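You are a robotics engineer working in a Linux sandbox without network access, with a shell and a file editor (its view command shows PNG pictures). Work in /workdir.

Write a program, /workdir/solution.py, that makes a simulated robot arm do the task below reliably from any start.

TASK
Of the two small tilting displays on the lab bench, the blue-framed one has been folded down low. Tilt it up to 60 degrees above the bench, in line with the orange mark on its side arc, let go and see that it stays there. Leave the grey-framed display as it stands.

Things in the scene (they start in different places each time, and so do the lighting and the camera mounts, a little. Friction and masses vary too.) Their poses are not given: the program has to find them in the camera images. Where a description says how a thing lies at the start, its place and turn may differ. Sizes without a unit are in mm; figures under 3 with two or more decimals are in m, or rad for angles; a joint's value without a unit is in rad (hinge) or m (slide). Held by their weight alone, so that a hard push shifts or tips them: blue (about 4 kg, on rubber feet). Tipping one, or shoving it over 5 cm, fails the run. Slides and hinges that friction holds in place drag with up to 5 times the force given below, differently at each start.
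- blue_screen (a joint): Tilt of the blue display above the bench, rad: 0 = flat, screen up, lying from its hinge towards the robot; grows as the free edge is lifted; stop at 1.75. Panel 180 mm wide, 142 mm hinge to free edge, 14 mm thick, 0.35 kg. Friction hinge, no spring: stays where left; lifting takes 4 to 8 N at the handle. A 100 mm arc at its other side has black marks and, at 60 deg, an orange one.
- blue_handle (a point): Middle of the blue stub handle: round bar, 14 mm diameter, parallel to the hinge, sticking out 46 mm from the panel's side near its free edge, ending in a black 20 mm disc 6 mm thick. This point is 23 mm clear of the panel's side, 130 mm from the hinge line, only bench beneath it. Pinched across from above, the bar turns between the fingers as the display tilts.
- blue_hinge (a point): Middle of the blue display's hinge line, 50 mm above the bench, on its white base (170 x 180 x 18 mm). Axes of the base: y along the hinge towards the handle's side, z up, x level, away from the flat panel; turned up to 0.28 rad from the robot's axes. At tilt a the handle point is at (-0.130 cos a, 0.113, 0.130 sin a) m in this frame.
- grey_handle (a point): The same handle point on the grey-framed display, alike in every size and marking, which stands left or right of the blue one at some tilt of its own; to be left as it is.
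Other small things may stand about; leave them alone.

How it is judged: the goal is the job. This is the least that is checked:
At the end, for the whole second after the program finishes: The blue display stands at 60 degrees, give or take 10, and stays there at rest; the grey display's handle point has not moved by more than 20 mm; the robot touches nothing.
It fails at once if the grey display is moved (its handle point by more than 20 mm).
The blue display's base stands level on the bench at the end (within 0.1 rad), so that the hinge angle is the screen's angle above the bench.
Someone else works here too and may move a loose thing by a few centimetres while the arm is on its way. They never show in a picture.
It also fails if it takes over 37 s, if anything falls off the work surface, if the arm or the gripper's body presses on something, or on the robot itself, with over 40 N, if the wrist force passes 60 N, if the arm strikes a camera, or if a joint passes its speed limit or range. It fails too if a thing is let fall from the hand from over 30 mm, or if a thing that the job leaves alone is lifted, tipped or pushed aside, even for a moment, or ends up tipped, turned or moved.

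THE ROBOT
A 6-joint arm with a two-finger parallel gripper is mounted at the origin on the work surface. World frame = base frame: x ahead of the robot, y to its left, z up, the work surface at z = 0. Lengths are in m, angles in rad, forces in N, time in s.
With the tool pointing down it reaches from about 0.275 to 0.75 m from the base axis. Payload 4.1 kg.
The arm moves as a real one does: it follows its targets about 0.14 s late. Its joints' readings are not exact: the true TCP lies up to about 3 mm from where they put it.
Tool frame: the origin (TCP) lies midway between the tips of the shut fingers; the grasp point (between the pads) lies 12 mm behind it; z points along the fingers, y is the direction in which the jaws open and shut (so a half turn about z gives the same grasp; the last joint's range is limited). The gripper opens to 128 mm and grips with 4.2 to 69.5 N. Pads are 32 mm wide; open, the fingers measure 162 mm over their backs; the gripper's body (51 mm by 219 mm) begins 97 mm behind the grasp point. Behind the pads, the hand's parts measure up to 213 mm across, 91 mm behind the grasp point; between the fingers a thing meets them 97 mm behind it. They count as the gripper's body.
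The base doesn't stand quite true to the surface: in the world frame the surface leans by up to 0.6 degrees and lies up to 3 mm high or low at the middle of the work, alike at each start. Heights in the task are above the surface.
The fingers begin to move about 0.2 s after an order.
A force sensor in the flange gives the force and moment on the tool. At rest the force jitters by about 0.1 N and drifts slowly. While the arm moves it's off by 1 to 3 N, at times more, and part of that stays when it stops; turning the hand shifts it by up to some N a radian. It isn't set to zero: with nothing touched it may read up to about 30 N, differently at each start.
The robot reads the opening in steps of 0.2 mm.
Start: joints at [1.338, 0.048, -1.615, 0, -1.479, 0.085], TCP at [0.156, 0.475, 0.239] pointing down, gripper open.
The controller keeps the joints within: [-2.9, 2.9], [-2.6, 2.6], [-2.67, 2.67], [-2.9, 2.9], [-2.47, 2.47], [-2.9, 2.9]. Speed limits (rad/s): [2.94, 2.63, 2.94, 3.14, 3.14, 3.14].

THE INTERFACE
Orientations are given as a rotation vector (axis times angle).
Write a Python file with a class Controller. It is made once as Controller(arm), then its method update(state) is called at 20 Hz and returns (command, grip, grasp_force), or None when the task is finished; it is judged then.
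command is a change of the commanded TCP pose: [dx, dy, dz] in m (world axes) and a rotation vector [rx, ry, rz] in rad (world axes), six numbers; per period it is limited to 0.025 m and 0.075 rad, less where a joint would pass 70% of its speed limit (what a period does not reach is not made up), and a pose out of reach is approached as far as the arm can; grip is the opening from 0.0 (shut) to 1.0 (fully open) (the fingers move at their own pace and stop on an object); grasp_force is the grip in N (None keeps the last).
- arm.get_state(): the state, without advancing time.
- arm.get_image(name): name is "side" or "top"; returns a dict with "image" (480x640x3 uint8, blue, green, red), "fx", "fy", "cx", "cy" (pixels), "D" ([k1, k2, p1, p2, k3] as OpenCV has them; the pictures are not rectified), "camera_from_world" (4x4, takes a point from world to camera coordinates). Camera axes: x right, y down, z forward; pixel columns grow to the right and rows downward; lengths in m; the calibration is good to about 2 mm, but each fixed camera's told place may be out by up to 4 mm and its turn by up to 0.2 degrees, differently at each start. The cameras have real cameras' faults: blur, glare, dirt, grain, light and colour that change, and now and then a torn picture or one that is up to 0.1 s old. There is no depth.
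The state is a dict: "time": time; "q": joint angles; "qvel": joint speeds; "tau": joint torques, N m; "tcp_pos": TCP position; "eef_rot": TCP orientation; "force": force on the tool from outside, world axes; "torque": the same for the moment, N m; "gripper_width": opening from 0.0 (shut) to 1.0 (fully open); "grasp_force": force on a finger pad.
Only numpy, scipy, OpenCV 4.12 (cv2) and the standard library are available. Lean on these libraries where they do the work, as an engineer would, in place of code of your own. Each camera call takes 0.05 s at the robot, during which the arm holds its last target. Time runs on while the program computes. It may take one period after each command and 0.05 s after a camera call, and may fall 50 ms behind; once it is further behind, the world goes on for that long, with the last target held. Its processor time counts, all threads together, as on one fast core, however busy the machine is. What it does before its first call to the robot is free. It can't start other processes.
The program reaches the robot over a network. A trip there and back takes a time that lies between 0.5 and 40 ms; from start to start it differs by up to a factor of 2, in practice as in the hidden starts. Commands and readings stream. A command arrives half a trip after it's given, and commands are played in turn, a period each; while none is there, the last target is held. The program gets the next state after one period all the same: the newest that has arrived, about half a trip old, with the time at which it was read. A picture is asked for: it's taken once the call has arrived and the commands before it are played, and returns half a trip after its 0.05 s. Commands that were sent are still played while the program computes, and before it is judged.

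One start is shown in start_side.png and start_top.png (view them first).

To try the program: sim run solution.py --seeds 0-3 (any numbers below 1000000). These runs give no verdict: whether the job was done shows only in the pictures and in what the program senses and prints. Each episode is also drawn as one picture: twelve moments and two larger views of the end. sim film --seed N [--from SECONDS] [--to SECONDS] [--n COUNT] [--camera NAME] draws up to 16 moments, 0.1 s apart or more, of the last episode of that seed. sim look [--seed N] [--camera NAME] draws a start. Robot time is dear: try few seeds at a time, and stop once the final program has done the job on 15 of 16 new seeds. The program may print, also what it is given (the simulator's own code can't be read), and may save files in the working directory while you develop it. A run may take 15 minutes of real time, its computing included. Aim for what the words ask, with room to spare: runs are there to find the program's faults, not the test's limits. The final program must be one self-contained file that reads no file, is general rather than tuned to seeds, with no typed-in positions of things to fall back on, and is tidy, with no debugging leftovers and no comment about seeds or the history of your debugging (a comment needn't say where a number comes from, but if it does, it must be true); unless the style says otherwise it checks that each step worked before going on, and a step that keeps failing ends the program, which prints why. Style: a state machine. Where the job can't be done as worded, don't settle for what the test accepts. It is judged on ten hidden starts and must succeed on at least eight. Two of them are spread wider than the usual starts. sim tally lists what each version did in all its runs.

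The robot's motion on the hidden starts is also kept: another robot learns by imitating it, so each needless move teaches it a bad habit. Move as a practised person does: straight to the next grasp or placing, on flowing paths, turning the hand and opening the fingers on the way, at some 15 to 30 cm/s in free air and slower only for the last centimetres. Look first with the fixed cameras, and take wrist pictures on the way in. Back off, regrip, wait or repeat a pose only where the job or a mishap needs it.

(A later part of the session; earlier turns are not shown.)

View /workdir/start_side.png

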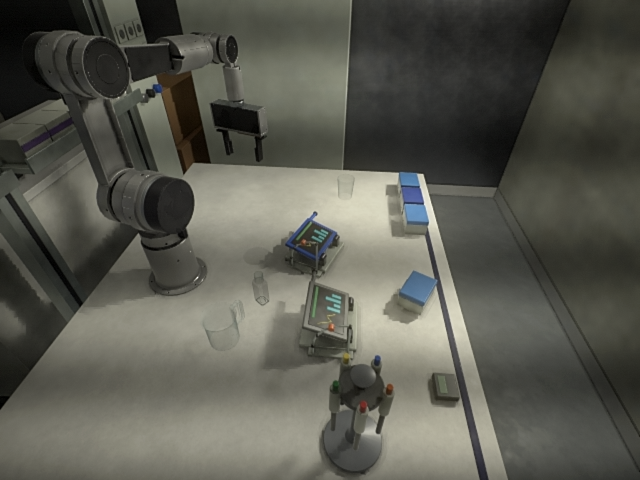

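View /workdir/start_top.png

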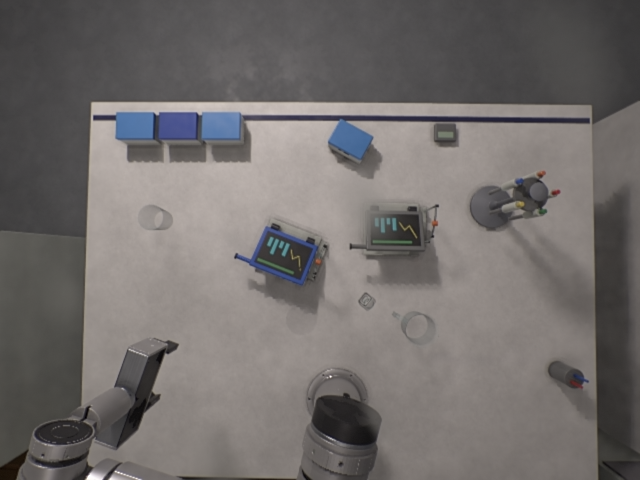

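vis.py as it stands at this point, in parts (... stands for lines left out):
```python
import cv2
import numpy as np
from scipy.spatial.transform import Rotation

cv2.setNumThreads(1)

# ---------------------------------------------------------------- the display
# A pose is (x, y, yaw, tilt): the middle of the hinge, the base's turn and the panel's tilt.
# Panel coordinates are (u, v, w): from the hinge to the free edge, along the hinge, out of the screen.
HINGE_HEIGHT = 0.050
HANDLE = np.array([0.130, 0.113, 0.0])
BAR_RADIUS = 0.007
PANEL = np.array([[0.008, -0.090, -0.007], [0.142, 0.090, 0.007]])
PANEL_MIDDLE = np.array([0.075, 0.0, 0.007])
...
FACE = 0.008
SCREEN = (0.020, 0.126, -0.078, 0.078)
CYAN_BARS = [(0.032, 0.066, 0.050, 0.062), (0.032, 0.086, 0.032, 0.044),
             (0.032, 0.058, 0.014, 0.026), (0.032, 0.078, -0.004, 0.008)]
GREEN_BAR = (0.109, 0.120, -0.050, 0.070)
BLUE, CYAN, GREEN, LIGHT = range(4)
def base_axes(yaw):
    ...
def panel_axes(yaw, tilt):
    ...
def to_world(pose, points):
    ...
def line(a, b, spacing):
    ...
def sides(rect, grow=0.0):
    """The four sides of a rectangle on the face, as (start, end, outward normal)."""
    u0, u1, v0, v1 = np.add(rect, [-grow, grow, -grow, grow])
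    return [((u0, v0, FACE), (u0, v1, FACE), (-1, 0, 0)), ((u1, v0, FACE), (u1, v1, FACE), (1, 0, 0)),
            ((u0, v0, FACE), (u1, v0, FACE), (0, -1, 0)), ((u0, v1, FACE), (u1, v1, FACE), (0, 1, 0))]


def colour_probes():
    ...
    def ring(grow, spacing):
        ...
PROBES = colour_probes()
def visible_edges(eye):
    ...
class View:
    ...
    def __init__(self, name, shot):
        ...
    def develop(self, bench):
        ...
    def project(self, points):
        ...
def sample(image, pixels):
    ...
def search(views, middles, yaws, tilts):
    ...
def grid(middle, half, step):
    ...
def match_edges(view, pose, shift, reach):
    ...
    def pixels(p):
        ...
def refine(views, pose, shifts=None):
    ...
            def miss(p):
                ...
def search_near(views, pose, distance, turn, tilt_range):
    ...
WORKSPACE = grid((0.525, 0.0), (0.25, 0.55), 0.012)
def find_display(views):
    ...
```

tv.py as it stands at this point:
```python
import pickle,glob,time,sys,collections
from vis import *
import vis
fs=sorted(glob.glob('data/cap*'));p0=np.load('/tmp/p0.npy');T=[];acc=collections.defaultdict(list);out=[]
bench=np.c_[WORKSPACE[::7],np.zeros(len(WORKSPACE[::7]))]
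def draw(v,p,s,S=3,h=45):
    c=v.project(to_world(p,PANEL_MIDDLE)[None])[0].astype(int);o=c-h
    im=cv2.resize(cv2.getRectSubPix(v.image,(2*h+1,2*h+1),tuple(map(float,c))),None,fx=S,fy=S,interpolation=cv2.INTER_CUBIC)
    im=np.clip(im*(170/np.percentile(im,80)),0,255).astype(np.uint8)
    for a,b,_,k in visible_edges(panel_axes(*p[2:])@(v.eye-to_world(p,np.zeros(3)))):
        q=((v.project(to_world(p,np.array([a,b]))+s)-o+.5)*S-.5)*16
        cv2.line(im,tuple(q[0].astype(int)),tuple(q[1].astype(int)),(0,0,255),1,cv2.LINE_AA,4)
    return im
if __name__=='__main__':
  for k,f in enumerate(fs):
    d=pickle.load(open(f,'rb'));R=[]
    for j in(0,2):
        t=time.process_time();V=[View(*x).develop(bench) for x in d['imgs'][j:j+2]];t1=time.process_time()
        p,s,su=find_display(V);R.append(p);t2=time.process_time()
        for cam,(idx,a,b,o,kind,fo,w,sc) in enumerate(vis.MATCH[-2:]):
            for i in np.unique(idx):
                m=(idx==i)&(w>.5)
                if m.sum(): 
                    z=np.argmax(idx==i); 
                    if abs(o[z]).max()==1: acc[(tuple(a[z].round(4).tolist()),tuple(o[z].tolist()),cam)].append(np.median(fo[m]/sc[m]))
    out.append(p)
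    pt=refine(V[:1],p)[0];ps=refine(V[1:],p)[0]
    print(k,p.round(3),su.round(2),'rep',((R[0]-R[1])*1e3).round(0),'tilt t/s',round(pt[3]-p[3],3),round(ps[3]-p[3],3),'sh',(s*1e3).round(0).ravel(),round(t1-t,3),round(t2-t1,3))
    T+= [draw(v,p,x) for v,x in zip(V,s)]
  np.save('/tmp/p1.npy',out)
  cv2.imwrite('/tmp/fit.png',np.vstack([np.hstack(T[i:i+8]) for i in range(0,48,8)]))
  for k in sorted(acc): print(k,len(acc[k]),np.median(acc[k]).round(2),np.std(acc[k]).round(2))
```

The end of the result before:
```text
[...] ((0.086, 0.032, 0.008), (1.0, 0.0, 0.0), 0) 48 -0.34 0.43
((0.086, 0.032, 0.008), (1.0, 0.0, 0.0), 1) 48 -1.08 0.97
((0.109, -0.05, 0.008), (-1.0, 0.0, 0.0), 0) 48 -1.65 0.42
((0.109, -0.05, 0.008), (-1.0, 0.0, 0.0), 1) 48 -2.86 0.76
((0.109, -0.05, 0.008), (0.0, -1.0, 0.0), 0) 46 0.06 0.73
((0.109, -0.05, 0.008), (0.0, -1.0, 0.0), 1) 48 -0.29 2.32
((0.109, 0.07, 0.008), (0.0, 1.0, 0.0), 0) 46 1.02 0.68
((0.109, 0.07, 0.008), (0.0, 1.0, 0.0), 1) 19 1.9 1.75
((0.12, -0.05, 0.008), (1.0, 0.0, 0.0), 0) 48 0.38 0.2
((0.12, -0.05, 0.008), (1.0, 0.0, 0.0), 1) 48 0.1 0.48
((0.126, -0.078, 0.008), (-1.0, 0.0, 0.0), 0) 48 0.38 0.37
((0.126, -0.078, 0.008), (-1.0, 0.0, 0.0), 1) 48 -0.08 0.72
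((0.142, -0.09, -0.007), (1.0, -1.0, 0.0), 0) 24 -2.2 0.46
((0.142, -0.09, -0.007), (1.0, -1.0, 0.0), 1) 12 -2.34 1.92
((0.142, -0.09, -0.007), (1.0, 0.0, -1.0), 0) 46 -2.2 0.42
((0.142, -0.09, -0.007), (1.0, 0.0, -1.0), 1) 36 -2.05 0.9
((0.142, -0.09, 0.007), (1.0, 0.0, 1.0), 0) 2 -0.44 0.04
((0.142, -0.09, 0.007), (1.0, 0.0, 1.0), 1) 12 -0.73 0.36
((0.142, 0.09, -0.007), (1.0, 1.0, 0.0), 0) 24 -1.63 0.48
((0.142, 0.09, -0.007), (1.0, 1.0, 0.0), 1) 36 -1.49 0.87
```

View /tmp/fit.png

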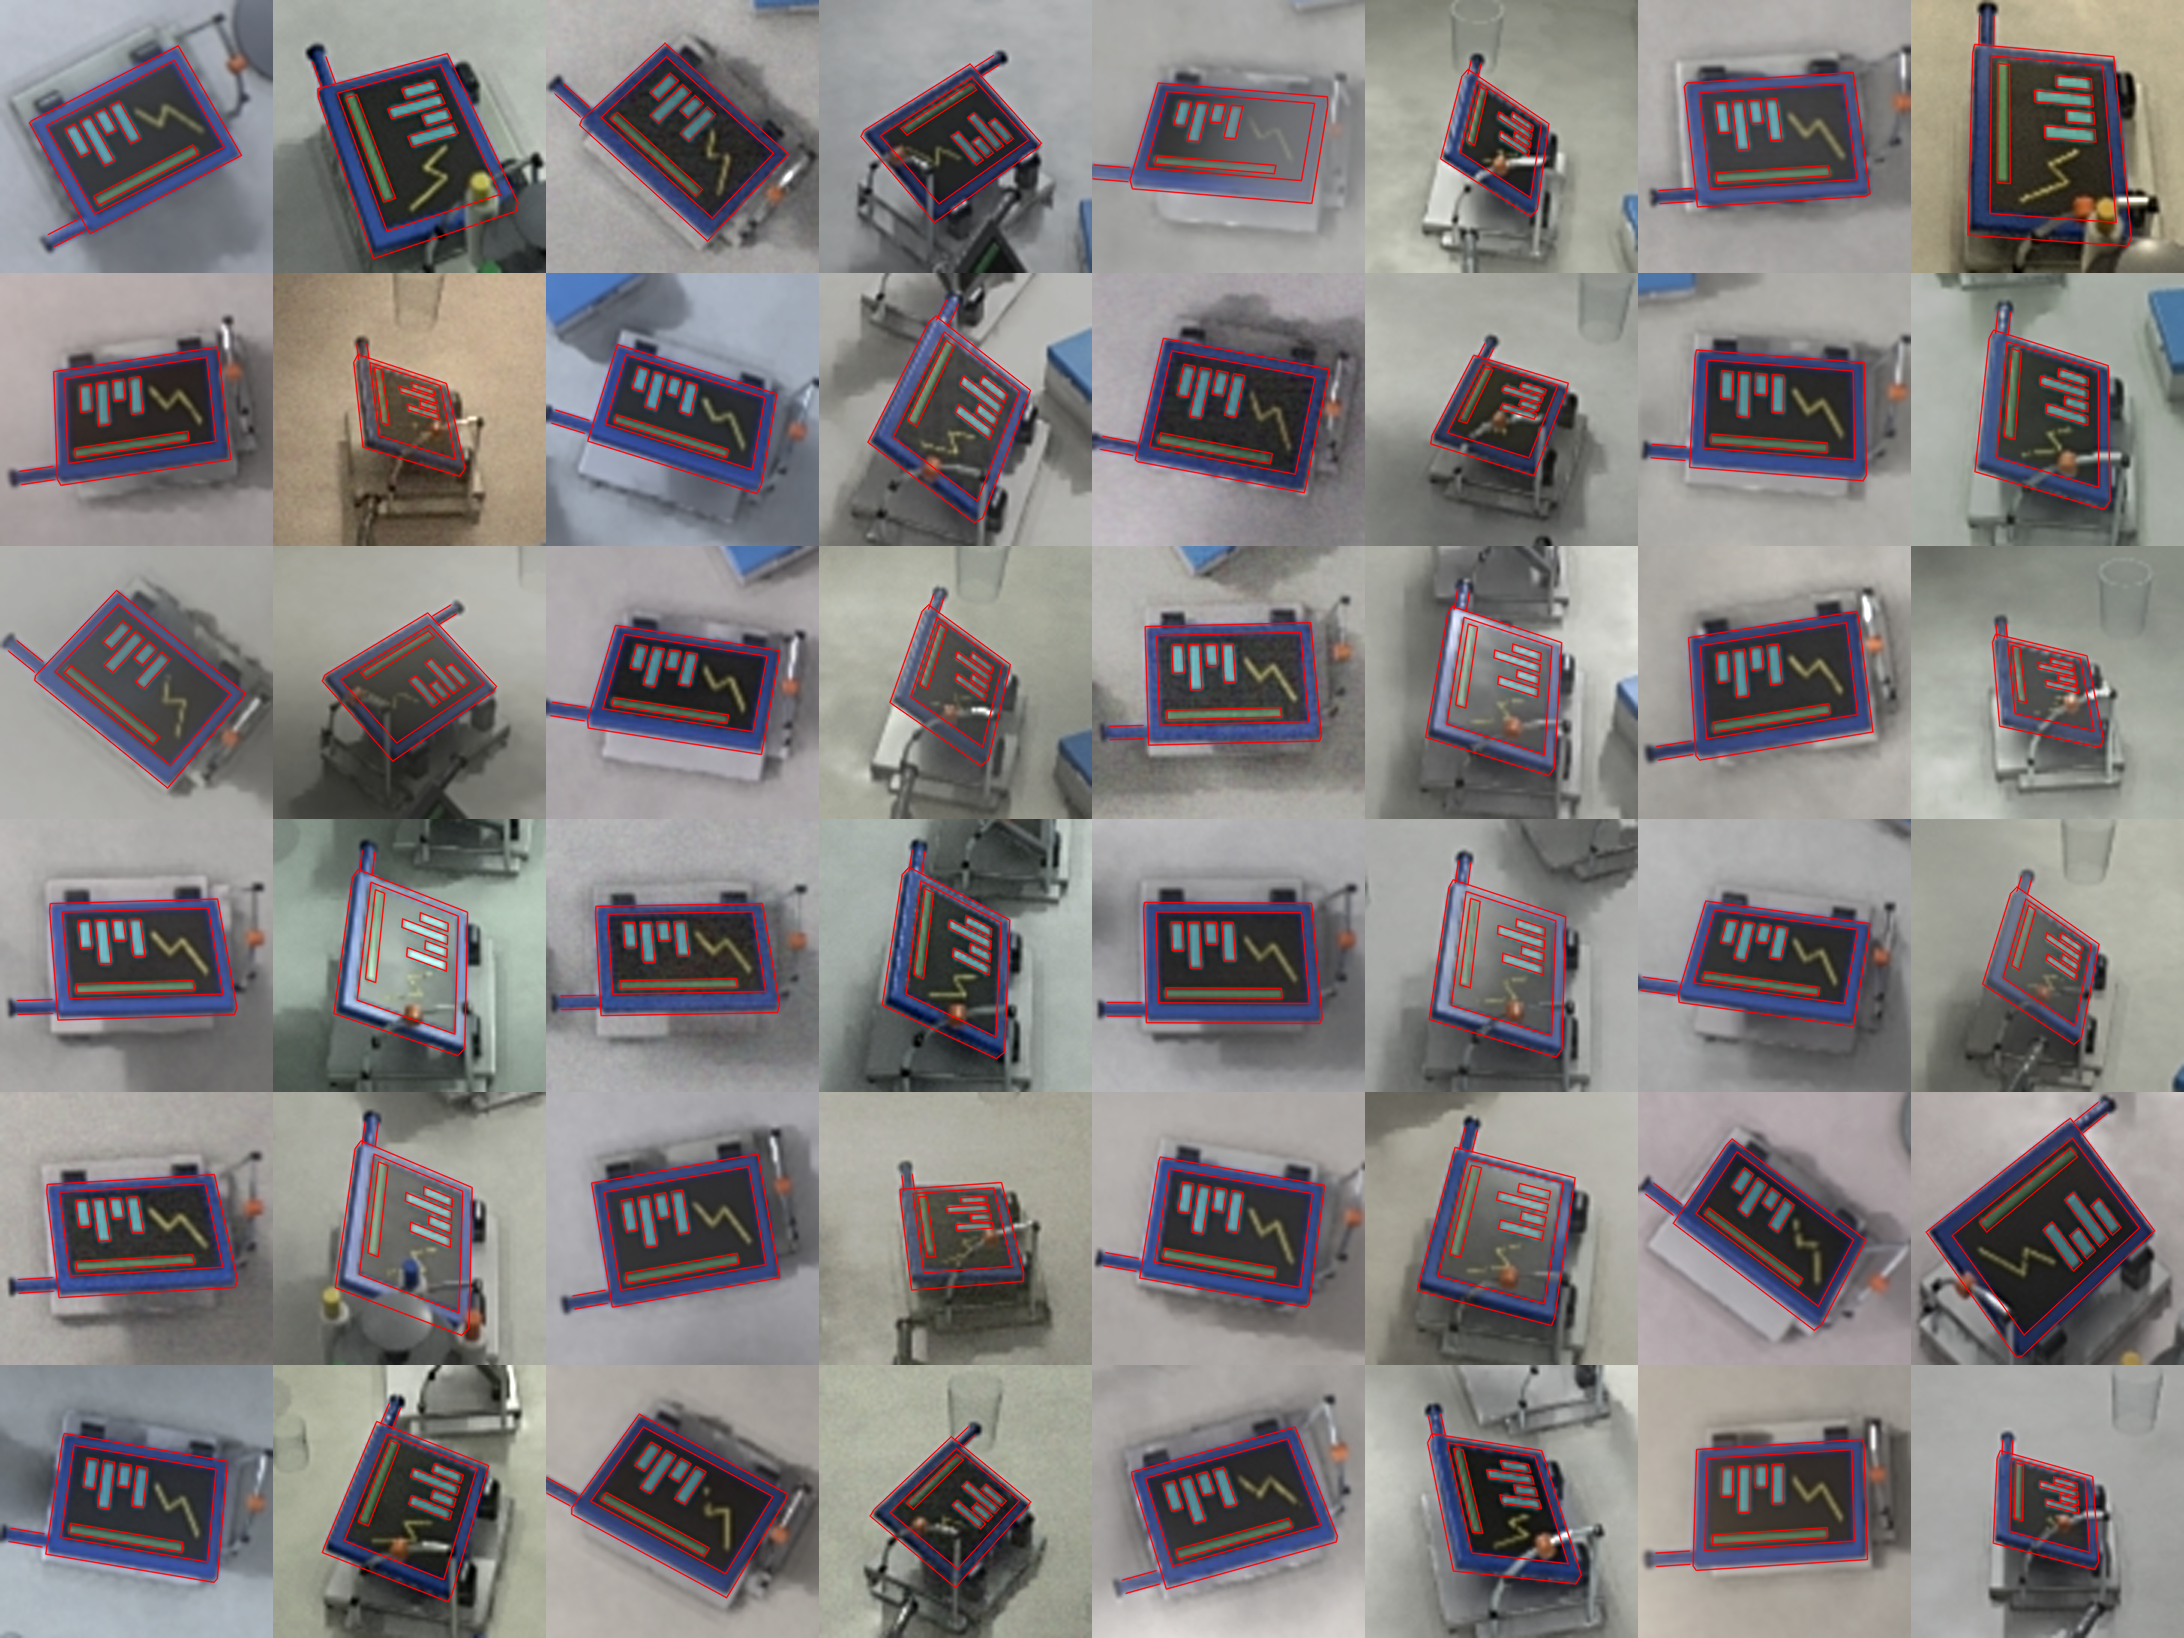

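```bash
cd /workdir; cat > solution.py <<'E'
"""Tilt the blue-framed display up to 60 degrees.

A model of the display is fitted to both fixed cameras. The hand pinches the stub handle from
above and carries it round the hinge, yielding to any force that is not along that arc.
States: LOCATE, APPROACH, GRIP, LIFT, CHECK, RELEASE, WITHDRAW, VERIFY; BACK_OFF after a mishap.
"""
from collections import deque, namedtuple

import cv2
import numpy as np
from scipy.spatial.transform import Rotation

cv2.setNumThreads(1)

# ------------------------------------------------------------------ the display
# A pose is (x, y, z, yaw, tilt): the middle of the hinge, the base's turn and the panel's tilt.
# Panel coordinates are (u, v, w): hinge to free edge, along the hinge, out of the screen.
YAW, TILT = 3, 4
HINGE_HEIGHT = 0.050
HANDLE = np.array([0.130, 0.113, 0.0])
BAR_RADIUS = 0.007
PANEL = np.array([[0.008, -0.090, -0.007], [0.142, 0.090, 0.007]])
PANEL_MIDDLE = np.array([0.075, 0.0, 0.007])
# Rectangles (u0, u1, v0, v1) on the panel's face, measured in camera pictures.
FACE = 0.008
SCREEN = (0.0215, 0.1260, -0.0760, 0.0765)
CYAN_BARS = [(0.034, 0.066, 0.051, 0.062), (0.034, 0.086, 0.0325, 0.0435),
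             (0.034, 0.058, 0.0145, 0.025), (0.034, 0.078, -0.0045, 0.007)]
GREEN_BAR = (0.111, 0.121, -0.050, 0.071)
BLUE, CYAN, GREEN, LIGHT = range(4)


def base_axes(yaw):
    c, s = np.cos(yaw), np.sin(yaw)
    return np.array([[c, s, 0.0], [-s, c, 0.0], [0.0, 0.0, 1.0]])


def panel_axes(yaw, tilt):
    c, s = np.cos(tilt), np.sin(tilt)
    return np.array([[-c, 0.0, s], [0.0, 1.0, 0.0], [s, 0.0, c]]) @ base_axes(yaw)


def to_world(pose, points):
    return pose[:3] + points @ panel_axes(pose[YAW], pose[TILT])


def tilted(pose, tilt):
    return np.r_[pose[:TILT], tilt]


def line(a, b, spacing):
    a, b = np.asarray(a, float), np.asarray(b, float)
    n = max(1, round(np.linalg.norm(b - a) / spacing))
    return a + np.outer((np.arange(n) + 0.5) / n, b - a)


def grid(middle, half, step):
    axes = [m + np.arange(-h, h + 1e-9, step) for m, h in zip(middle, np.broadcast_to(half, 2))]
    return np.stack(np.meshgrid(*axes), -1).reshape(-1, 2)


def sides(rect, grow=0.0):
    """The four sides of a rectangle on the face, as (start, end, outward normal)."""
    u0, u1, v0, v1 = np.add(rect, [-grow, grow, -grow, grow])
    return [((u0, v0, FACE), (u0, v1, FACE), (-1, 0, 0)), ((u1, v0, FACE), (u1, v1, FACE), (1, 0, 0)),
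            ((u0, v0, FACE), (u1, v0, FACE), (0, -1, 0)), ((u0, v1, FACE), (u1, v1, FACE), (0, 1, 0))]


def colour_probes():
    """Groups (colour, weight, panel points) whose weighted colours sum highest at the true pose."""
    def ring(grow, spacing):
        return np.vstack([line(a, b, spacing) for a, b, _ in sides(SCREEN, grow)])
    u = np.mean(GREEN_BAR[:2])
    green = line((u, GREEN_BAR[2], FACE), (u, GREEN_BAR[3], FACE), 0.02)
    cyan = np.vstack([line((u0, (v0 + v1) / 2, FACE), (u1, (v0 + v1) / 2, FACE), 0.025)
                      for u0, u1, v0, v1 in CYAN_BARS])
    frame = np.vstack([ring(0.007, 0.035), line(HANDLE - (0, 0.02, 0), HANDLE + (0, 0.02, 0), 0.02)])
    not_frame = np.vstack([ring(-0.016, 0.06), ring(0.033, 0.07)])
    return [(BLUE, 1.0, frame), (BLUE, -1.0, not_frame), (GREEN, 0.4, green), (CYAN, 0.3, cyan)]


def visible_edges(eye):
    """Edges seen from `eye` (panel coordinates): (start, end, way in which the colour falls, colour)."""
    edges = []
    facing = np.array([eye < PANEL[0], eye > PANEL[1]])
    for along in range(3):
        i, j = (along + 1) % 3, (along + 2) % 3
        for si, sj in np.ndindex(2, 2):
            if facing[si, i] != facing[sj, j]:
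                ends, out = PANEL.copy(), np.zeros(3)
                ends[:, i], ends[:, j] = PANEL[si, i], PANEL[sj, j]
                out[i], out[j] = 2 * si - 1, 2 * sj - 1
                edges.append((*ends, out, BLUE))
    across = np.cross(eye - HANDLE, (0, 1, 0))
    across /= np.linalg.norm(across)
    for out in (across, -across):
        middle = HANDLE + BAR_RADIUS * out
        edges.append((middle - (0, 0.018, 0), middle + (0, 0.018, 0), out, BLUE))
    if eye[2] > 0.2 * np.linalg.norm(eye):
        edges += [(a, b, np.negative(out), BLUE) for a, b, out in sides(SCREEN)]
        edges += [(*side, LIGHT) for bar in CYAN_BARS + [GREEN_BAR] for side in sides(bar)]
    return edges


# ------------------------------------------------------------------ vision
CAMERAS = ("top", "side")
PROBES = colour_probes()
WORKSPACE = grid((0.525, 0.0), (0.25, 0.55), 0.012)   # the bench ahead of the robot, within reach
BENCH = np.c_[WORKSPACE[::7], np.zeros(len(WORKSPACE[::7]))]
POSE_SPREAD = np.array([0.05, 0.05, 0.003, 0.3, 0.3])
CAMERA_SPREAD = np.array([0.0035, 0.0035, 0.012])     # loose in depth, to absorb errors of scale

# shifts: each camera's calibration error; support: per camera, the share of edge points that agree.
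Fit = namedtuple("Fit", "pose shifts support")


def sample(image, pixels):
    where = pixels.astype(np.float32).reshape(-1, pixels.shape[-2], 2)
    return cv2.remap(image, where, None, cv2.INTER_LINEAR).reshape(pixels.shape[:-1] + image.shape[2:])


class View:
    """One rectified picture, as colour maps in which the bench is white."""
    rectifiers = {}

    def __init__(self, name, shot):
        K = np.array([[shot["fx"], 0, shot["cx"]], [0, shot["fy"], shot["cy"]], [0, 0, 1]])
        T = np.asarray(shot["camera_from_world"])
        self.P, self.axes, self.eye = K @ T[:3], T[:3, :3], np.linalg.inv(T)[:3, 3]
        if name not in self.rectifiers:
            self.rectifiers[name] = cv2.initUndistortRectifyMap(
                K, np.asarray(shot["D"], float), None, K, shot["image"].shape[1::-1], cv2.CV_16SC2)
        self.image = cv2.remap(shot["image"], *self.rectifiers[name], cv2.INTER_LINEAR)
        white = np.median(sample(self.image, self.project(BENCH)), axis=0)
        b, g, r = (cv2.GaussianBlur(channel.astype(np.float32), (3, 3), 0.6) / max(float(w), 5.0)
                   for channel, w in zip(cv2.split(self.image), white))
        self.maps = [b - g, np.minimum(b, g) - r, g - np.maximum(b, r), g]
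        self.masks = [cv2.GaussianBlur(np.clip(m / full, 0, 1), (5, 5), 1.2)
                      for m, full in zip(self.maps, (0.22, 0.25, 0.12))]

    def project(self, points):
        h = points @ self.P[:, :3].T + self.P[:, 3]
        return h[..., :2] / h[..., 2:]


def search(views, middles, yaws, tilts):
    """The pose whose colours match best, among those with the panel's middle at one of `middles`."""
    points = np.vstack([p for _, _, p in PROBES])
    splits = np.cumsum([len(p) for _, _, p in PROBES])[:-1]
    best_score, best = -np.inf, None
    for yaw in yaws:
        for tilt in tilts:
            hinges = middles - (PANEL_MIDDLE @ panel_axes(yaw, tilt))[:2]
            shape = to_world(np.array([0, 0, HINGE_HEIGHT, yaw, tilt]), points)
            score = 0.0
            for view in views:
                a = (hinges @ view.P[:, :2].T + view.P[:, 3]).T.astype(np.float32)
                b = (shape @ view.P[:, :3].T).T.astype(np.float32)
                h = a[:, None, :] + b[:, :, None]
                columns, rows = np.split(h[0] / h[2], splits), np.split(h[1] / h[2], splits)
                for (colour, weight, _), x, y in zip(PROBES, columns, rows):
                    score = score + weight * cv2.remap(view.masks[colour], x, y, cv2.INTER_LINEAR).mean(0)
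            k = np.argmax(score)
            if score[k] > best_score:
                best_score, best = score[k], np.array([*hinges[k], HINGE_HEIGHT, yaw, tilt])
    return best


def search_near(views, pose, distance, turns, tilts):
    middles = grid(to_world(pose, PANEL_MIDDLE)[:2], distance, 0.006)
    return search(views, middles, pose[YAW] + np.array(turns), pose[TILT] + np.array(tilts))


def edge_points(view, pose):
    """Points along the visible edges, each with its edge's start, end, falling direction and colour."""
    edges = visible_edges(panel_axes(pose[YAW], pose[TILT]) @ (view.eye - pose[:3]))
    lines = [line(a, b, 0.008) for a, b, _, _ in edges]
    index = np.repeat(np.arange(len(edges)), [len(p) for p in lines])
    return [np.vstack(lines)] + [np.array(column)[index] for column in zip(*edges)]


def match_edges(view, model, pixels, reach):
    """Look across each edge point, up to `reach` pixels: image normals, pixels found and weights."""
    points, start, end, out, colour = model
    at = pixels(points)
    normal = (pixels(end) - pixels(start))[:, ::-1] * (1, -1)
    normal /= np.linalg.norm(normal, axis=1, keepdims=True) + 1e-9
    normal *= np.sign(np.sum(normal * (pixels(points + 0.002 * out) - at), axis=1, keepdims=True))

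    step = 0.5
    offsets = np.arange(-reach - 1, reach + 1.01, step)
    rays = at[:, None] + offsets[:, None] * normal[:, None]
    blue = colour == BLUE
    profile = np.where(blue[:, None], sample(view.maps[BLUE], rays), sample(view.maps[LIGHT], rays))
    fall = profile[:, :-2] - profile[:, 2:]
    k = 1 + np.argmax(fall[:, 1:-1] * np.exp(-0.5 * (offsets[2:-2] / reach) ** 2), axis=1)
    before, peak, after = (fall[np.arange(len(k)), k + d] for d in (-1, 0, 1))
    bend = np.maximum(2 * peak - before - after, 1e-6)
    found = offsets[k + 1] + step * np.clip(0.5 * (after - before) / bend, -1, 1)
    weight = np.clip(peak / np.where(blue, 0.05, 0.10) - 0.25, 0, 1)
    return normal, at + found[:, None] * normal, weight


def refine(views, pose, known=None):
    """Fit the pose to the edges in all views; an earlier fit `known` fixes bench height and cameras."""
    prior = np.r_[pose, np.zeros(3 * len(views))]
    spread = np.r_[POSE_SPREAD, np.tile(CAMERA_SPREAD, len(views))]
    if known is not None:
        prior[2], prior[5:] = known.pose[2], known.shifts.ravel()
        spread[2] = spread[5:] = 0.0005
    models = [edge_points(view, pose) for view in views]
    x = prior.copy()
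    for reach in (3.5, 2.5, 1.5, 1.5, 1.5):
        H, g, support = np.diag(spread ** -2), (prior - x) / spread ** 2, []
        for n, (view, model) in enumerate(zip(views, models)):
            own = np.r_[0:5, 5 + 3 * n:8 + 3 * n]

            def pixels(points, p=x[own]):
                return view.project(to_world(p, points) + p[5:] @ view.axes)

            def miss(p):
                return np.sum(normal * (pixels(model[0], p) - found), axis=1)
            normal, found, weight = match_edges(view, model, pixels, reach)
            r = miss(x[own])
            J = np.stack([miss(x[own] + d) - r for d in 1e-5 * np.eye(8)], axis=1) / 1e-5
            w = weight / (1 + (r / (0.4 * reach)) ** 2)
            H[np.ix_(own, own)] += J.T @ (J * w[:, None])
            g[own] -= J.T @ (w * r)
            support.append(np.mean(weight * (np.abs(r) < 0.8)))
        x += np.linalg.solve(H, g)
    return Fit(x[:5], x[5:].reshape(-1, 3), np.array(support))


def find_display(views):
    """Look for the display anywhere on the bench, in each camera in turn until a fit is convincing."""
    fits = []
    for view in views:
        pose = search([view], WORKSPACE, np.arange(-1.05, 1.06, 0.175), [0.4])
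        fits.append(refine(views, search_near(views, pose, 0.018, (-0.1, 0, 0.1), np.arange(-3, 5) * 0.12)))
        if fits[-1].support.min() > 0.5:
            break
    return max(fits, key=lambda fit: fit.support.sum())


def follow_display(views, known):
    """Find the display again, within some centimetres of where it was."""
    pose = search_near(views, known.pose, 0.066, (-0.3, -0.15, 0, 0.15, 0.3), (0,))
    fits = [refine(views, known.pose, known)]
    if np.linalg.norm(to_world(pose, HANDLE) - to_world(fits[0].pose, HANDLE)) > 0.012:
        fits.append(refine(views, pose, known))
    return max(fits, key=lambda fit: fit.support.sum())


def measure_tilt(views, known, expected):
    """Find the panel's tilt, with the base about where it was."""
    pose = tilted(known.pose, expected)
    fit = refine(views, pose, known)
    if fit.support.min() > 0.5:
        return fit
    starts = [search_near(views, tilted(pose, tilt), 0.012, (0,), (-0.12, 0, 0.12))
              for tilt in np.arange(0.15, 1.4, 0.36)]
    return max([fit] + [refine(views, start, known) for start in starts], key=lambda f: f.support.sum())


# ------------------------------------------------------------------ motion
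PERIOD = 0.05
UP = np.array([0.0, 0.0, 1.0])
GOAL_TILT = np.radians(60)
TRAVEL_HEIGHT = 0.235      # fingertips clear an upright display by 4 cm
INNER_REACH = 0.30
HOVER = 0.055              # fingertips above their grasp height, where the last look is taken
GRASP_DEPTH = 0.016        # fingertips below the bar's axis; the bar rolls towards them in the lift
GRASP_OUTWARD = 0.004      # along the bar, away from the panel's side
TRAVEL_SPEED, NEAR_SPEED, LIFT_SPEED, ACCELERATION = 0.30, 0.10, 0.09, 0.7
TURN_SPEED = 1.2
JAW_SPAN = 0.128
OPEN = 0.054 / JAW_SPAN
GRIP_FORCE = 30.0
BUMP_FORCE, LIFT_FORCE_LIMIT = 10.0, 48.0
YIELD_GAIN, YIELD_DEADBAND, YIELD_SPEED = 0.0008, 2.0, 0.02
MIN_SUPPORT = 0.4
MAX_MISHAPS = 4
TIME_LIMIT = 35.0


def heading(rotvec):
    """The direction, about the vertical, in which the jaws open."""
    jaws = Rotation.from_rotvec(rotvec).as_matrix()[:, 1]
    return np.arctan2(jaws[1], jaws[0])


def pointing_down(jaw_heading):
    return Rotation.from_euler("z", jaw_heading) * Rotation.from_matrix([[0, 1, 0], [1, 0, 0], [0, 0, -1]])


def bezier(*controls):
    t = np.linspace(0, 1, 40)[:, None]
    while len(controls) > 1:
        controls = [(1 - t) * a + t * b for a, b in zip(controls, controls[1:])]
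    return controls[0]


class Path:
    """A polyline, run through within its speed limits, with gentle starts and stops."""

    def __init__(self, points, limits, speed=0.0):
        self.points, self.speed, self.done = points, speed, 0.0
        steps = np.linalg.norm(np.diff(points, axis=0), axis=1)
        self.lengths = np.r_[0, np.cumsum(steps)]
        self.limits = np.broadcast_to(limits, len(points)).copy()
        self.limits[-1] = 0.01
        for k in reversed(range(len(steps))):
            self.limits[k] = min(self.limits[k], np.sqrt(self.limits[k + 1] ** 2 + ACCELERATION * steps[k]))

    @property
    def left(self):
        return self.lengths[-1] - self.done

    def advance(self):
        self.speed = min(self.speed + ACCELERATION * PERIOD, np.interp(self.done, self.lengths, self.limits))
        self.done = min(self.done + self.speed * PERIOD, self.lengths[-1])
        return np.array([np.interp(self.done, self.lengths, column) for column in self.points.T])


class Controller:
    def __init__(self, arm):
        self.arm = arm
        self.state = arm.get_state()
        self.position = np.array(self.state["tcp_pos"])                 # commanded pose
        self.rotation = Rotation.from_rotvec(self.state["eef_rot"])
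        self.heading = heading(self.state["eef_rot"])
        self.grip = self.state["gripper_width"]
        self.forces = deque(maxlen=8)
        self.fit = None
        self.outward = GRASP_OUTWARD
        self.mishaps = 0
        self.enter(self.locate)

    def update(self, state):
        self.state = state
        self.forces.append(np.array(state["force"]))
        if state["time"] > TIME_LIMIT:
            self.stop("Giving up: out of time.")
        position = self.position.copy()
        if self.step is not None:
            self.step()
        if self.step is None:
            return None
        rotation, self.rotation = self.rotation, pointing_down(self.heading)
        return np.r_[self.position - position, (self.rotation * rotation.inv()).as_rotvec()], self.grip, GRIP_FORCE

    # ---- helpers
    def enter(self, step):
        self.step, self.entered = step, self.state["time"]

    @property
    def elapsed(self):
        return self.state["time"] - self.entered

    @property
    def gap(self):
        return self.state["gripper_width"] * JAW_SPAN

    def stop(self, message):
        print(message)
        self.step = None

    def mishap(self, what, remedy):
        """Count a failed step; start its remedy, or end the program after too many."""
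        self.mishaps += 1
        if self.mishaps > MAX_MISHAPS:
            self.stop(f"Giving up: {what}.")
        else:
            print(f"Trying again: {what}.")
            remedy()

    def look(self):
        shots = [self.arm.get_image(name) for name in CAMERAS]
        return [View(name, shot) for name, shot in zip(CAMERAS, shots)]

    def grasp_point(self):
        return to_world(self.fit.pose, HANDLE + (0, self.outward, 0)) - GRASP_DEPTH * UP

    def grasp_heading(self):
        """Jaws across the bar: the nearer of the two ways round that the last joint can reach."""
        x, y, _ = self.grasp_point()
        swing = np.arctan2(y, x) - self.state["q"][0]
        turns = (self.fit.pose[YAW] - self.heading) % np.pi + np.array([0, -np.pi])
        last_joint = self.state["q"][5] + swing - turns
        return self.heading + turns[np.argmin(np.abs(turns) + 10 * (np.abs(last_joint) > 2.6))]

    def load(self):
        return self.forces[-1] - self.force_zero

    def give_way(self, directions):
        """One period's step that relieves the force along the given unit vectors."""
        force = directions @ self.load()
        excess = force - np.clip(force, -YIELD_DEADBAND, YIELD_DEADBAND)
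        return np.clip(YIELD_GAIN * excess, -YIELD_SPEED, YIELD_SPEED) @ directions * PERIOD

    # ---- LOCATE
    def locate(self):
        views = self.look()
        fit = find_display(views) if self.fit is None else measure_tilt(views, self.fit, self.fit.pose[TILT])
        if fit.support.max() < MIN_SUPPORT:
            fit = find_display(views)
        if fit.support.max() < MIN_SUPPORT:
            return self.mishap("the blue display was not found", lambda: self.enter(self.locate))
        self.fit = fit
        self.start_approach()

    # ---- APPROACH: over the other things and down round the bar, with a last look on the way
    def start_approach(self):
        start, goal = self.position, self.grasp_point()
        hover = goal + HOVER * UP
        distance = np.linalg.norm((goal - start)[:2])
        height = max(TRAVEL_HEIGHT, hover[2]) if distance > 0.1 else max(start[2], hover[2])
        corner = np.r_[goal[:2], height]
        bend = corner + (start - corner) * min(1.0, 0.15 / max(distance, 1e-6))
        over = np.vstack([bezier(start, bend), bezier(bend, corner, hover)])
        radius = np.linalg.norm(over[:, :2], axis=1, keepdims=True)
        over[:, :2] *= np.maximum(1, min(INNER_REACH, np.linalg.norm(goal[:2])) / radius)
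        down = bezier(hover, goal)
        self.turn = (self.heading, self.grasp_heading())
        turn_limit = TURN_SPEED * max(distance, 0.02) / (1.5 * abs(self.turn[1] - self.turn[0]) + 1e-6)
        limits = np.r_[np.full(len(over), min(TRAVEL_SPEED, turn_limit)), np.full(len(down), NEAR_SPEED)]
        self.path = Path(np.vstack([over, down]), limits)
        self.grip = OPEN
        self.looked_again = False
        self.enter(self.approach)

    def approach(self):
        if self.path.left < HOVER and not self.looked_again:
            return self.look_again()
        if self.looked_again and self.forces[-1][2] - self.force_zero[2] > BUMP_FORCE:
            self.outward += 0.005
            return self.mishap("a finger met something on the way down", self.start_back_off)
        self.position = self.path.advance()
        share = min(1.0, self.path.done / max(self.path.lengths[-1] - HOVER, 1e-6))
        self.heading = np.interp(share * share * (3 - 2 * share), (0, 1), self.turn)
        if self.path.left == 0:
            self.grip = 0.0
            self.enter(self.close)

    def look_again(self):
        """Someone may have moved the display while the arm was on its way."""
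        fit = follow_display(self.look(), self.fit)
        if fit.support.max() < MIN_SUPPORT:
            return self.mishap("the display was lost from sight", self.start_back_off)
        moved = np.linalg.norm(to_world(fit.pose, HANDLE) - to_world(self.fit.pose, HANDLE))
        self.looked_again = True
        self.force_zero = np.median(self.forces, axis=0)
        if moved > 0.004:
            print(f"The handle has moved by {1000 * moved:.0f} mm.")
            self.fit = fit
            self.start_approach()
        else:
            self.position = self.path.advance()

    # ---- GRIP
    def close(self):
        if self.elapsed < 0.3:
            self.force_zero = np.mean(list(self.forces)[-2:], axis=0)
            return
        self.position = self.position + self.give_way(base_axes(self.fit.pose[YAW])[:1])
        if self.gap < BAR_RADIUS or self.elapsed > 2.5:
            self.mishap("the fingers did not close on the handle", self.start_back_off)
        elif self.gap < 0.023 and self.state["grasp_force"] > 0.7 * GRIP_FORCE:
            self.start_lift(self.fit.pose[TILT])

    # ---- LIFT: round the hinge, yielding along the panel and along the bar
    def start_lift(self, tilt):
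        self.path = Path(np.linspace(tilt, GOAL_TILT, 60)[:, None] * HANDLE[0], LIFT_SPEED)
        self.anchor = self.position - to_world(tilted(self.fit.pose, tilt), HANDLE)
        self.enter(self.lift)

    def lift(self):
        if self.gap < BAR_RADIUS:
            return self.mishap("the handle slipped from the fingers", self.start_back_off)
        if np.linalg.norm(self.load()) > LIFT_FORCE_LIMIT:
            return self.mishap("the hinge would not give", self.start_back_off)
        tilt = self.path.advance()[0] / HANDLE[0]
        self.anchor += self.give_way(panel_axes(self.fit.pose[YAW], tilt)[:2])
        self.position = self.anchor + to_world(tilted(self.fit.pose, tilt), HANDLE)
        if self.path.left == 0:
            self.enter(self.check)

    # ---- CHECK: measure the tilt while the handle is still held
    def check(self):
        if self.elapsed < 0.2:
            return
        fit = measure_tilt(self.look(), self.fit, GOAL_TILT)
        if fit.support.max() > MIN_SUPPORT:
            self.fit = fit
            if abs(fit.pose[TILT] - GOAL_TILT) > np.radians(3.5):
                return self.mishap(f"the display is held at {np.degrees(fit.pose[TILT]):.0f} degrees",
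                                   lambda: self.start_lift(fit.pose[TILT]))
        self.start_release(self.verify)

    # ---- RELEASE and WITHDRAW, which also serve to BACK_OFF
    def start_release(self, then):
        self.grip, self.then = OPEN, then
        self.enter(self.release)

    def start_back_off(self):
        self.start_release(self.locate)

    def release(self):
        if self.gap > 0.032:
            self.path = Path(bezier(self.position, self.position + (HOVER + 0.015) * UP), 0.2)
            self.enter(self.withdraw)
        elif self.elapsed > 2.0:
            self.stop("Giving up: the fingers do not open.")

    def withdraw(self):
        self.position = self.path.advance()
        if self.path.left == 0:
            self.enter(self.then)

    # ---- VERIFY: the display, left to itself, still stands at the mark
    def verify(self):
        fit = measure_tilt(self.look(), self.fit, GOAL_TILT)
        if fit.support.max() < MIN_SUPPORT:
            return self.mishap("the display's tilt could not be seen", lambda: self.enter(self.verify))
        self.fit = fit
        degrees = np.degrees(fit.pose[TILT])
        if abs(fit.pose[TILT] - GOAL_TILT) > np.radians(5):
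            self.mishap(f"the display stands at {degrees:.0f} degrees", self.start_approach)
        else:
            self.stop(f"Done: the blue display stays at {degrees:.1f} degrees.")
E
cat > tv.py <<'E'
import pickle,glob,time
from solution import *
fs=sorted(glob.glob('data/cap*'));out=[]
for k,f in enumerate(fs):
    d=pickle.load(open(f,'rb'));t=time.process_time();V=[View(*x) for x in d['imgs'][:2]];t1=time.process_time()
    F=find_display(V);t2=time.process_time();G=follow_display(V,F);t3=time.process_time()
    print(k,F.pose.round(3),F.support.round(2),(F.shifts*1e3).round(0).ravel(),np.diff([t,t1,t2,t3]).round(3));out.append(np.r_[F.pose,F.shifts.ravel()])
out=np.array(out);print(out.mean(0).round(4),out.std(0).round(4));np.save('/tmp/p1.npy',out)
E
OMP_NUM_THREADS=1 python3 tv.py
cat > devtail.py <<'E'

import pickle, os, time as _t
_C=Controller
class _Arm:
    def __init__(s,a,o): s.a,s.o=a,o
    def get_state(s): return s.a.get_state()
    def get_image(s,n):
        i=s.a.get_image(n); s.o.imgs.append((s.o.state['time'],s.o.step.__name__,n,i)); return i
_fits=[]
def _wrap(f):
    def g(*a):
        r=f(*a); _fits.append((f.__name__,r)); print('  ',f.__name__,r.pose.round(3),r.support.round(2)); return r
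    return g
find_display=_wrap(find_display);follow_display=_wrap(follow_display);measure_tilt=_wrap(measure_tilt)
class Controller(_C):
    def __init__(s,arm):
        s.imgs=[];s.log=[];s.last=None;super().__init__(_Arm(arm,s))
    def update(s,st):
        n=s.step.__name__
        r=super().update(st)
        s.log.append((n,st,s.position.copy(),getattr(s,'force_zero',None)))
        if r is None:
            L=[l for l in s.log if l[0]=='lift']
            seq=[(l[0],round(l[1]['time'],2)) for k,l in enumerate(s.log) if k==0 or l[0]!=s.log[k-1][0]]
            print('  ',' '.join(f'{a}@{b}' for a,b in seq))
            if L:
                F=np.array([np.linalg.norm(l[1]['force']-l[3]) for l in L])
                print('   liftF med/max',np.median(F).round(1),F.max().round(1),'gap',round(L[0][1]['gripper_width']*128,1),round(L[-1][1]['gripper_width']*128,1),'anchor',(s.anchor*1e3).round(1))
            fn=f'/workdir/data/run_{_t.time_ns()}.pkl';print('  ',fn)
            pickle.dump(dict(log=s.log,imgs=s.imgs,fits=[(a,tuple(b)) for a,b in _fits]),open(fn,'wb'))
        return r
E
cat solution.py devtail.py > dev.py; sim run dev.py --seeds 0-3
```

```text
0 [ 0.538 -0.25   0.047  0.453  0.104] [0.99 0.85] [-1.  1.  6.  1.  3. 10.] [0.337 0.13  0.037]
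1 [ 0.625  0.056  0.05  -0.718  0.419] [0.98 0.88] [ 1. -1. 11. -1. -1. 11.] [0.045 0.13  0.039]
2 [ 0.676  0.219  0.049 -0.089  0.566] [0.68 0.72] [ 1. -2. 12. -3. -0.  8.] [0.025 0.127 0.041]
3 [ 0.647 -0.309  0.05   0.086  0.148] [0.98 0.79] [ 2.  0.  8.  0. -2. 11.] [0.024 0.122 0.056]
4 [0.663 0.242 0.049 0.159 0.381] [0.92 0.64] [ 1. -1. 18. -1. -0.  6.] [0.026 0.14  0.037]
5 [ 0.665 -0.129  0.05  -0.314  0.596] [0.91 0.86] [ 1. -0. 14. -0. -1.  6.] [0.036 0.132 0.037]
6 [ 0.603  0.2    0.05  -0.168  0.156] [0.98 0.78] [ 1.  2. 14.  2. -1.  4.] [0.032 0.09  0.02 ]
7 [ 0.699 -0.149  0.05  -0.048  0.331] [0.94 0.9 ] [ 2. -1. 12. -1. -2. 13.] [0.017 0.079 0.02 ]
8 [ 0.553  0.107  0.05  -0.68   0.408] [0.96 0.86] [ 2.  2. 10.  2. -2.  4.] [0.2   0.073 0.02 ]
9 [ 0.683  0.137  0.051 -0.126  0.578] [0.94 0.64] [ 2. -2. 17. -1. -3.  4.] [0.016 0.101 0.019]
10 [ 0.649 -0.07   0.05  -0.001  0.319] [0.9 0.8] [ 1. -4. 13. -4. -1. 10.] [0.019 0.063 0.021]
11 [0.574 0.26  0.048 0.185 0.336] [0.95 0.66] [-0. -1. 13. -1.  1.  9.] [0.016 0.071 0.034]
12 [ 0.535 -0.133  0.049  0.036  0.523] [0.89 0.75] [ 1. -2. 16. -2. -1. 12.] [0.019 0.064 0.032]
13 [ 0.591 -0.117  0.05   0.01   0.588] [0.91 0.83] [ 1. -3. 13. -3. -1. 13.] [0.017 0.096 0.029]
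14 [ 0.589 -0.129  0.048  0.02   0.39 ] [0.95 0.75] [-0.  0. 13.  0.  1.  7.] [0.023 0.081 0.031]
15 [ 0.655  0.148  0.048 -0.122  0.59 ] [0.9  0.67] [ 0. -0. 14. -0.  1. 13.] [0.016 0.063 0.019]
16 [ 0.607 -0.177  0.049  0.038  0.492] [0.9  0.82] [ 2.  1. 13.  1. -1. 13.] [0.134 0.065 0.024]
17 [0.575 0.164 0.049 0.197 0.059] [0.99 0.76] [ 1.  1.  9.  1. -0. 13.] [0.018 0.066 0.028]
18 [ 0.671 -0.172  0.051 -0.149  0.169] [0.98 0.79] [ 3. -1. 15. -1. -4.  3.] [0.042 0.081 0.02 ]
19 [ 0.595 -0.312  0.05  -0.649  0.549] [0.96 0.88] [ 1. -1. 18. -1. -2.  2.] [0.016 0.082 0.019]
20 [ 0.556 -0.129  0.049 -0.168  0.323] [0.98 0.83] [ 1.  1.  9.  1. -0.  7.] [0.019 0.08  0.02 ]
21 [ 0.657  0.159  0.048 -0.515  0.427] [0.97 0.83] [-2. -3. 10. -3.  3. -3.] [0.017 0.095 0.02 ]
22 [ 0.616 -0.084  0.05   0.262  0.372] [0.93 0.83] [ 2. -1. 11. -1. -1. 16.] [0.015 0.066 0.019]
23 [0.575 0.239 0.049 0.081 0.33 ] [0.97 0.79] [ 1. -3. 14. -3. -1. 13.] [0.02  0.066 0.02 ]
[ 0.6165 -0.0095  0.0493 -0.0925  0.3814  0.001  -0.0008  0.0127 -0.0007
 -0.0007  0.0085] [0.048  0.1836 0.0008 0.2935 0.1601 0.0011 0.0016 0.003  0.0017 0.0016
 0.0045]
seed 0: ran (8.27 s, 0.44 s of it while the program computed)
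  peaks (forces smoothed over 0.04 s; joint_speed as a share of its limit): {'wrist_N': 19.7, 'joint_speed': 0.23}
  printed:
       find_display [ 0.676  0.219  0.049 -0.089  0.566] [0.68 0.72]
       follow_display [ 0.677  0.219  0.049 -0.089  0.564] [0.59 0.68]
       measure_tilt [ 0.684  0.214  0.049 -0.155  0.924] [0.35 0.59]
    Trying again: the display is held at 53 degrees.
       measure_tilt [ 0.687  0.213  0.049 -0.187  1.01 ] [0.27 0.53]
       measure_tilt [ 0.688  0.213  0.049 -0.184  0.997] [0.31 0.56]
    Done: the blue display stays at 57.1 degrees.
       locate@0.0 approach@0.64 close@3.41 lift@3.86 check@4.66 lift@5.03 check@5.33 release@5.74 withdraw@6.09 verify@6.79
       liftF med/max 15.6 20.0 gap 17.7 17.9 anchor [  2.7   3.1 -13.3]
       /workdir/data/run_1799216978450382153.pkl
seed 1: ran (10.73 s, 0.71 s of it while the program computed)
  peaks (forces smoothed over 0.04 s; joint_speed as a share of its limit): {'wrist_N': 22.45, 'joint_speed': 0.46}
  printed:
       find_display [ 0.538 -0.25   0.047  0.453  0.104] [0.99 0.85]
       follow_display [ 0.538 -0.25   0.047  0.449  0.101] [0.62 0.86]
       measure_tilt [ 0.549 -0.25   0.047  0.37   0.897] [0.33 0.7 ]
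    Trying again: the display is held at 51 degrees.
       measure_tilt [ 0.555 -0.251  0.047  0.33   0.974] [0.29 0.64]
    Trying again: the display is held at 56 degrees.
       measure_tilt [ 0.558 -0.252  0.047  0.313  1.019] [0.24 0.61]
       measure_tilt [ 0.556 -0.25   0.047  0.315  1.023] [0.18 0.64]
    Done: the blue display stays at 58.6 degrees.
       locate@0.0 approach@0.72 close@4.58 lift@5.03 check@6.53 lift@6.99 check@7.34 lift@7.68 check@7.88 release@8.22 withdraw@8.57 verify@9.28
       liftF med/max 16.8 22.8 gap 17.3 18.6 anchor [ 0.8  2.7 -8.9]
       /workdir/data/run_1799216982209861631.pkl
seed 2: ran (8.76 s, 0.42 s of it while the program computed)
  peaks (forces smoothed over 0.04 s; joint_speed as a share of its limit): {'wrist_N': 19.07, 'joint_speed': 0.21}
  printed:
       find_display [ 0.625  0.056  0.05  -0.718  0.419] [0.98 0.88]
       follow_display [ 0.625  0.056  0.05  -0.718  0.418] [0.95 0.86]
       measure_tilt [ 0.628  0.048  0.05  -0.781  0.922] [0.67 0.84]
    Trying again: the display is held at 53 degrees.
       measure_tilt [ 0.63   0.044  0.05  -0.808  0.994] [0.62 0.84]
       measure_tilt [ 0.63   0.044  0.05  -0.811  0.987] [0.64 0.85]
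    Done: the blue display stays at 56.5 degrees.
       locate@0.0 approach@0.62 close@3.69 lift@4.14 check@5.19 lift@5.56 check@5.86 release@6.22 withdraw@6.58 verify@7.28
       liftF med/max 15.8 18.7 gap 17.5 17.7 anchor [  5.2   0.6 -13.6]
       /workdir/data/run_1799216976987834769.pkl
seed 3: ran (9.54 s, 0.5 s of it while the program computed)
  peaks (forces smoothed over 0.04 s; joint_speed as a share of its limit): {'wrist_N': 16.59, 'joint_speed': 0.33}
  printed:
       find_display [ 0.647 -0.309  0.05   0.086  0.148] [0.98 0.79]
       follow_display [ 0.647 -0.31   0.05   0.081  0.147] [0.29 0.81]
       measure_tilt [ 0.65  -0.311  0.05   0.055  0.998] [0.18 0.69]
       measure_tilt [ 0.65  -0.311  0.05   0.051  1.008] [0.13 0.67]
    Done: the blue display stays at 57.8 degrees.
       locate@0.0 approach@0.53 close@4.56 lift@5.06 check@6.46 release@6.88 withdraw@7.28 verify@7.98
       liftF med/max 12.4 17.6 gap 13.1 13.3 anchor [  1.5   3.8 -17. ]
       /workdir/data/run_1799216976850540231.pkl
seed 0 drawn, picture: /workdir/pics/film_28_0.png
seed 1 drawn, picture: /workdir/pics/film_28_1.png
seed 2 drawn, picture: /workdir/pics/film_28_2.png
seed 3 drawn, picture: /workdir/pics/film_28_3.png
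4 run
```

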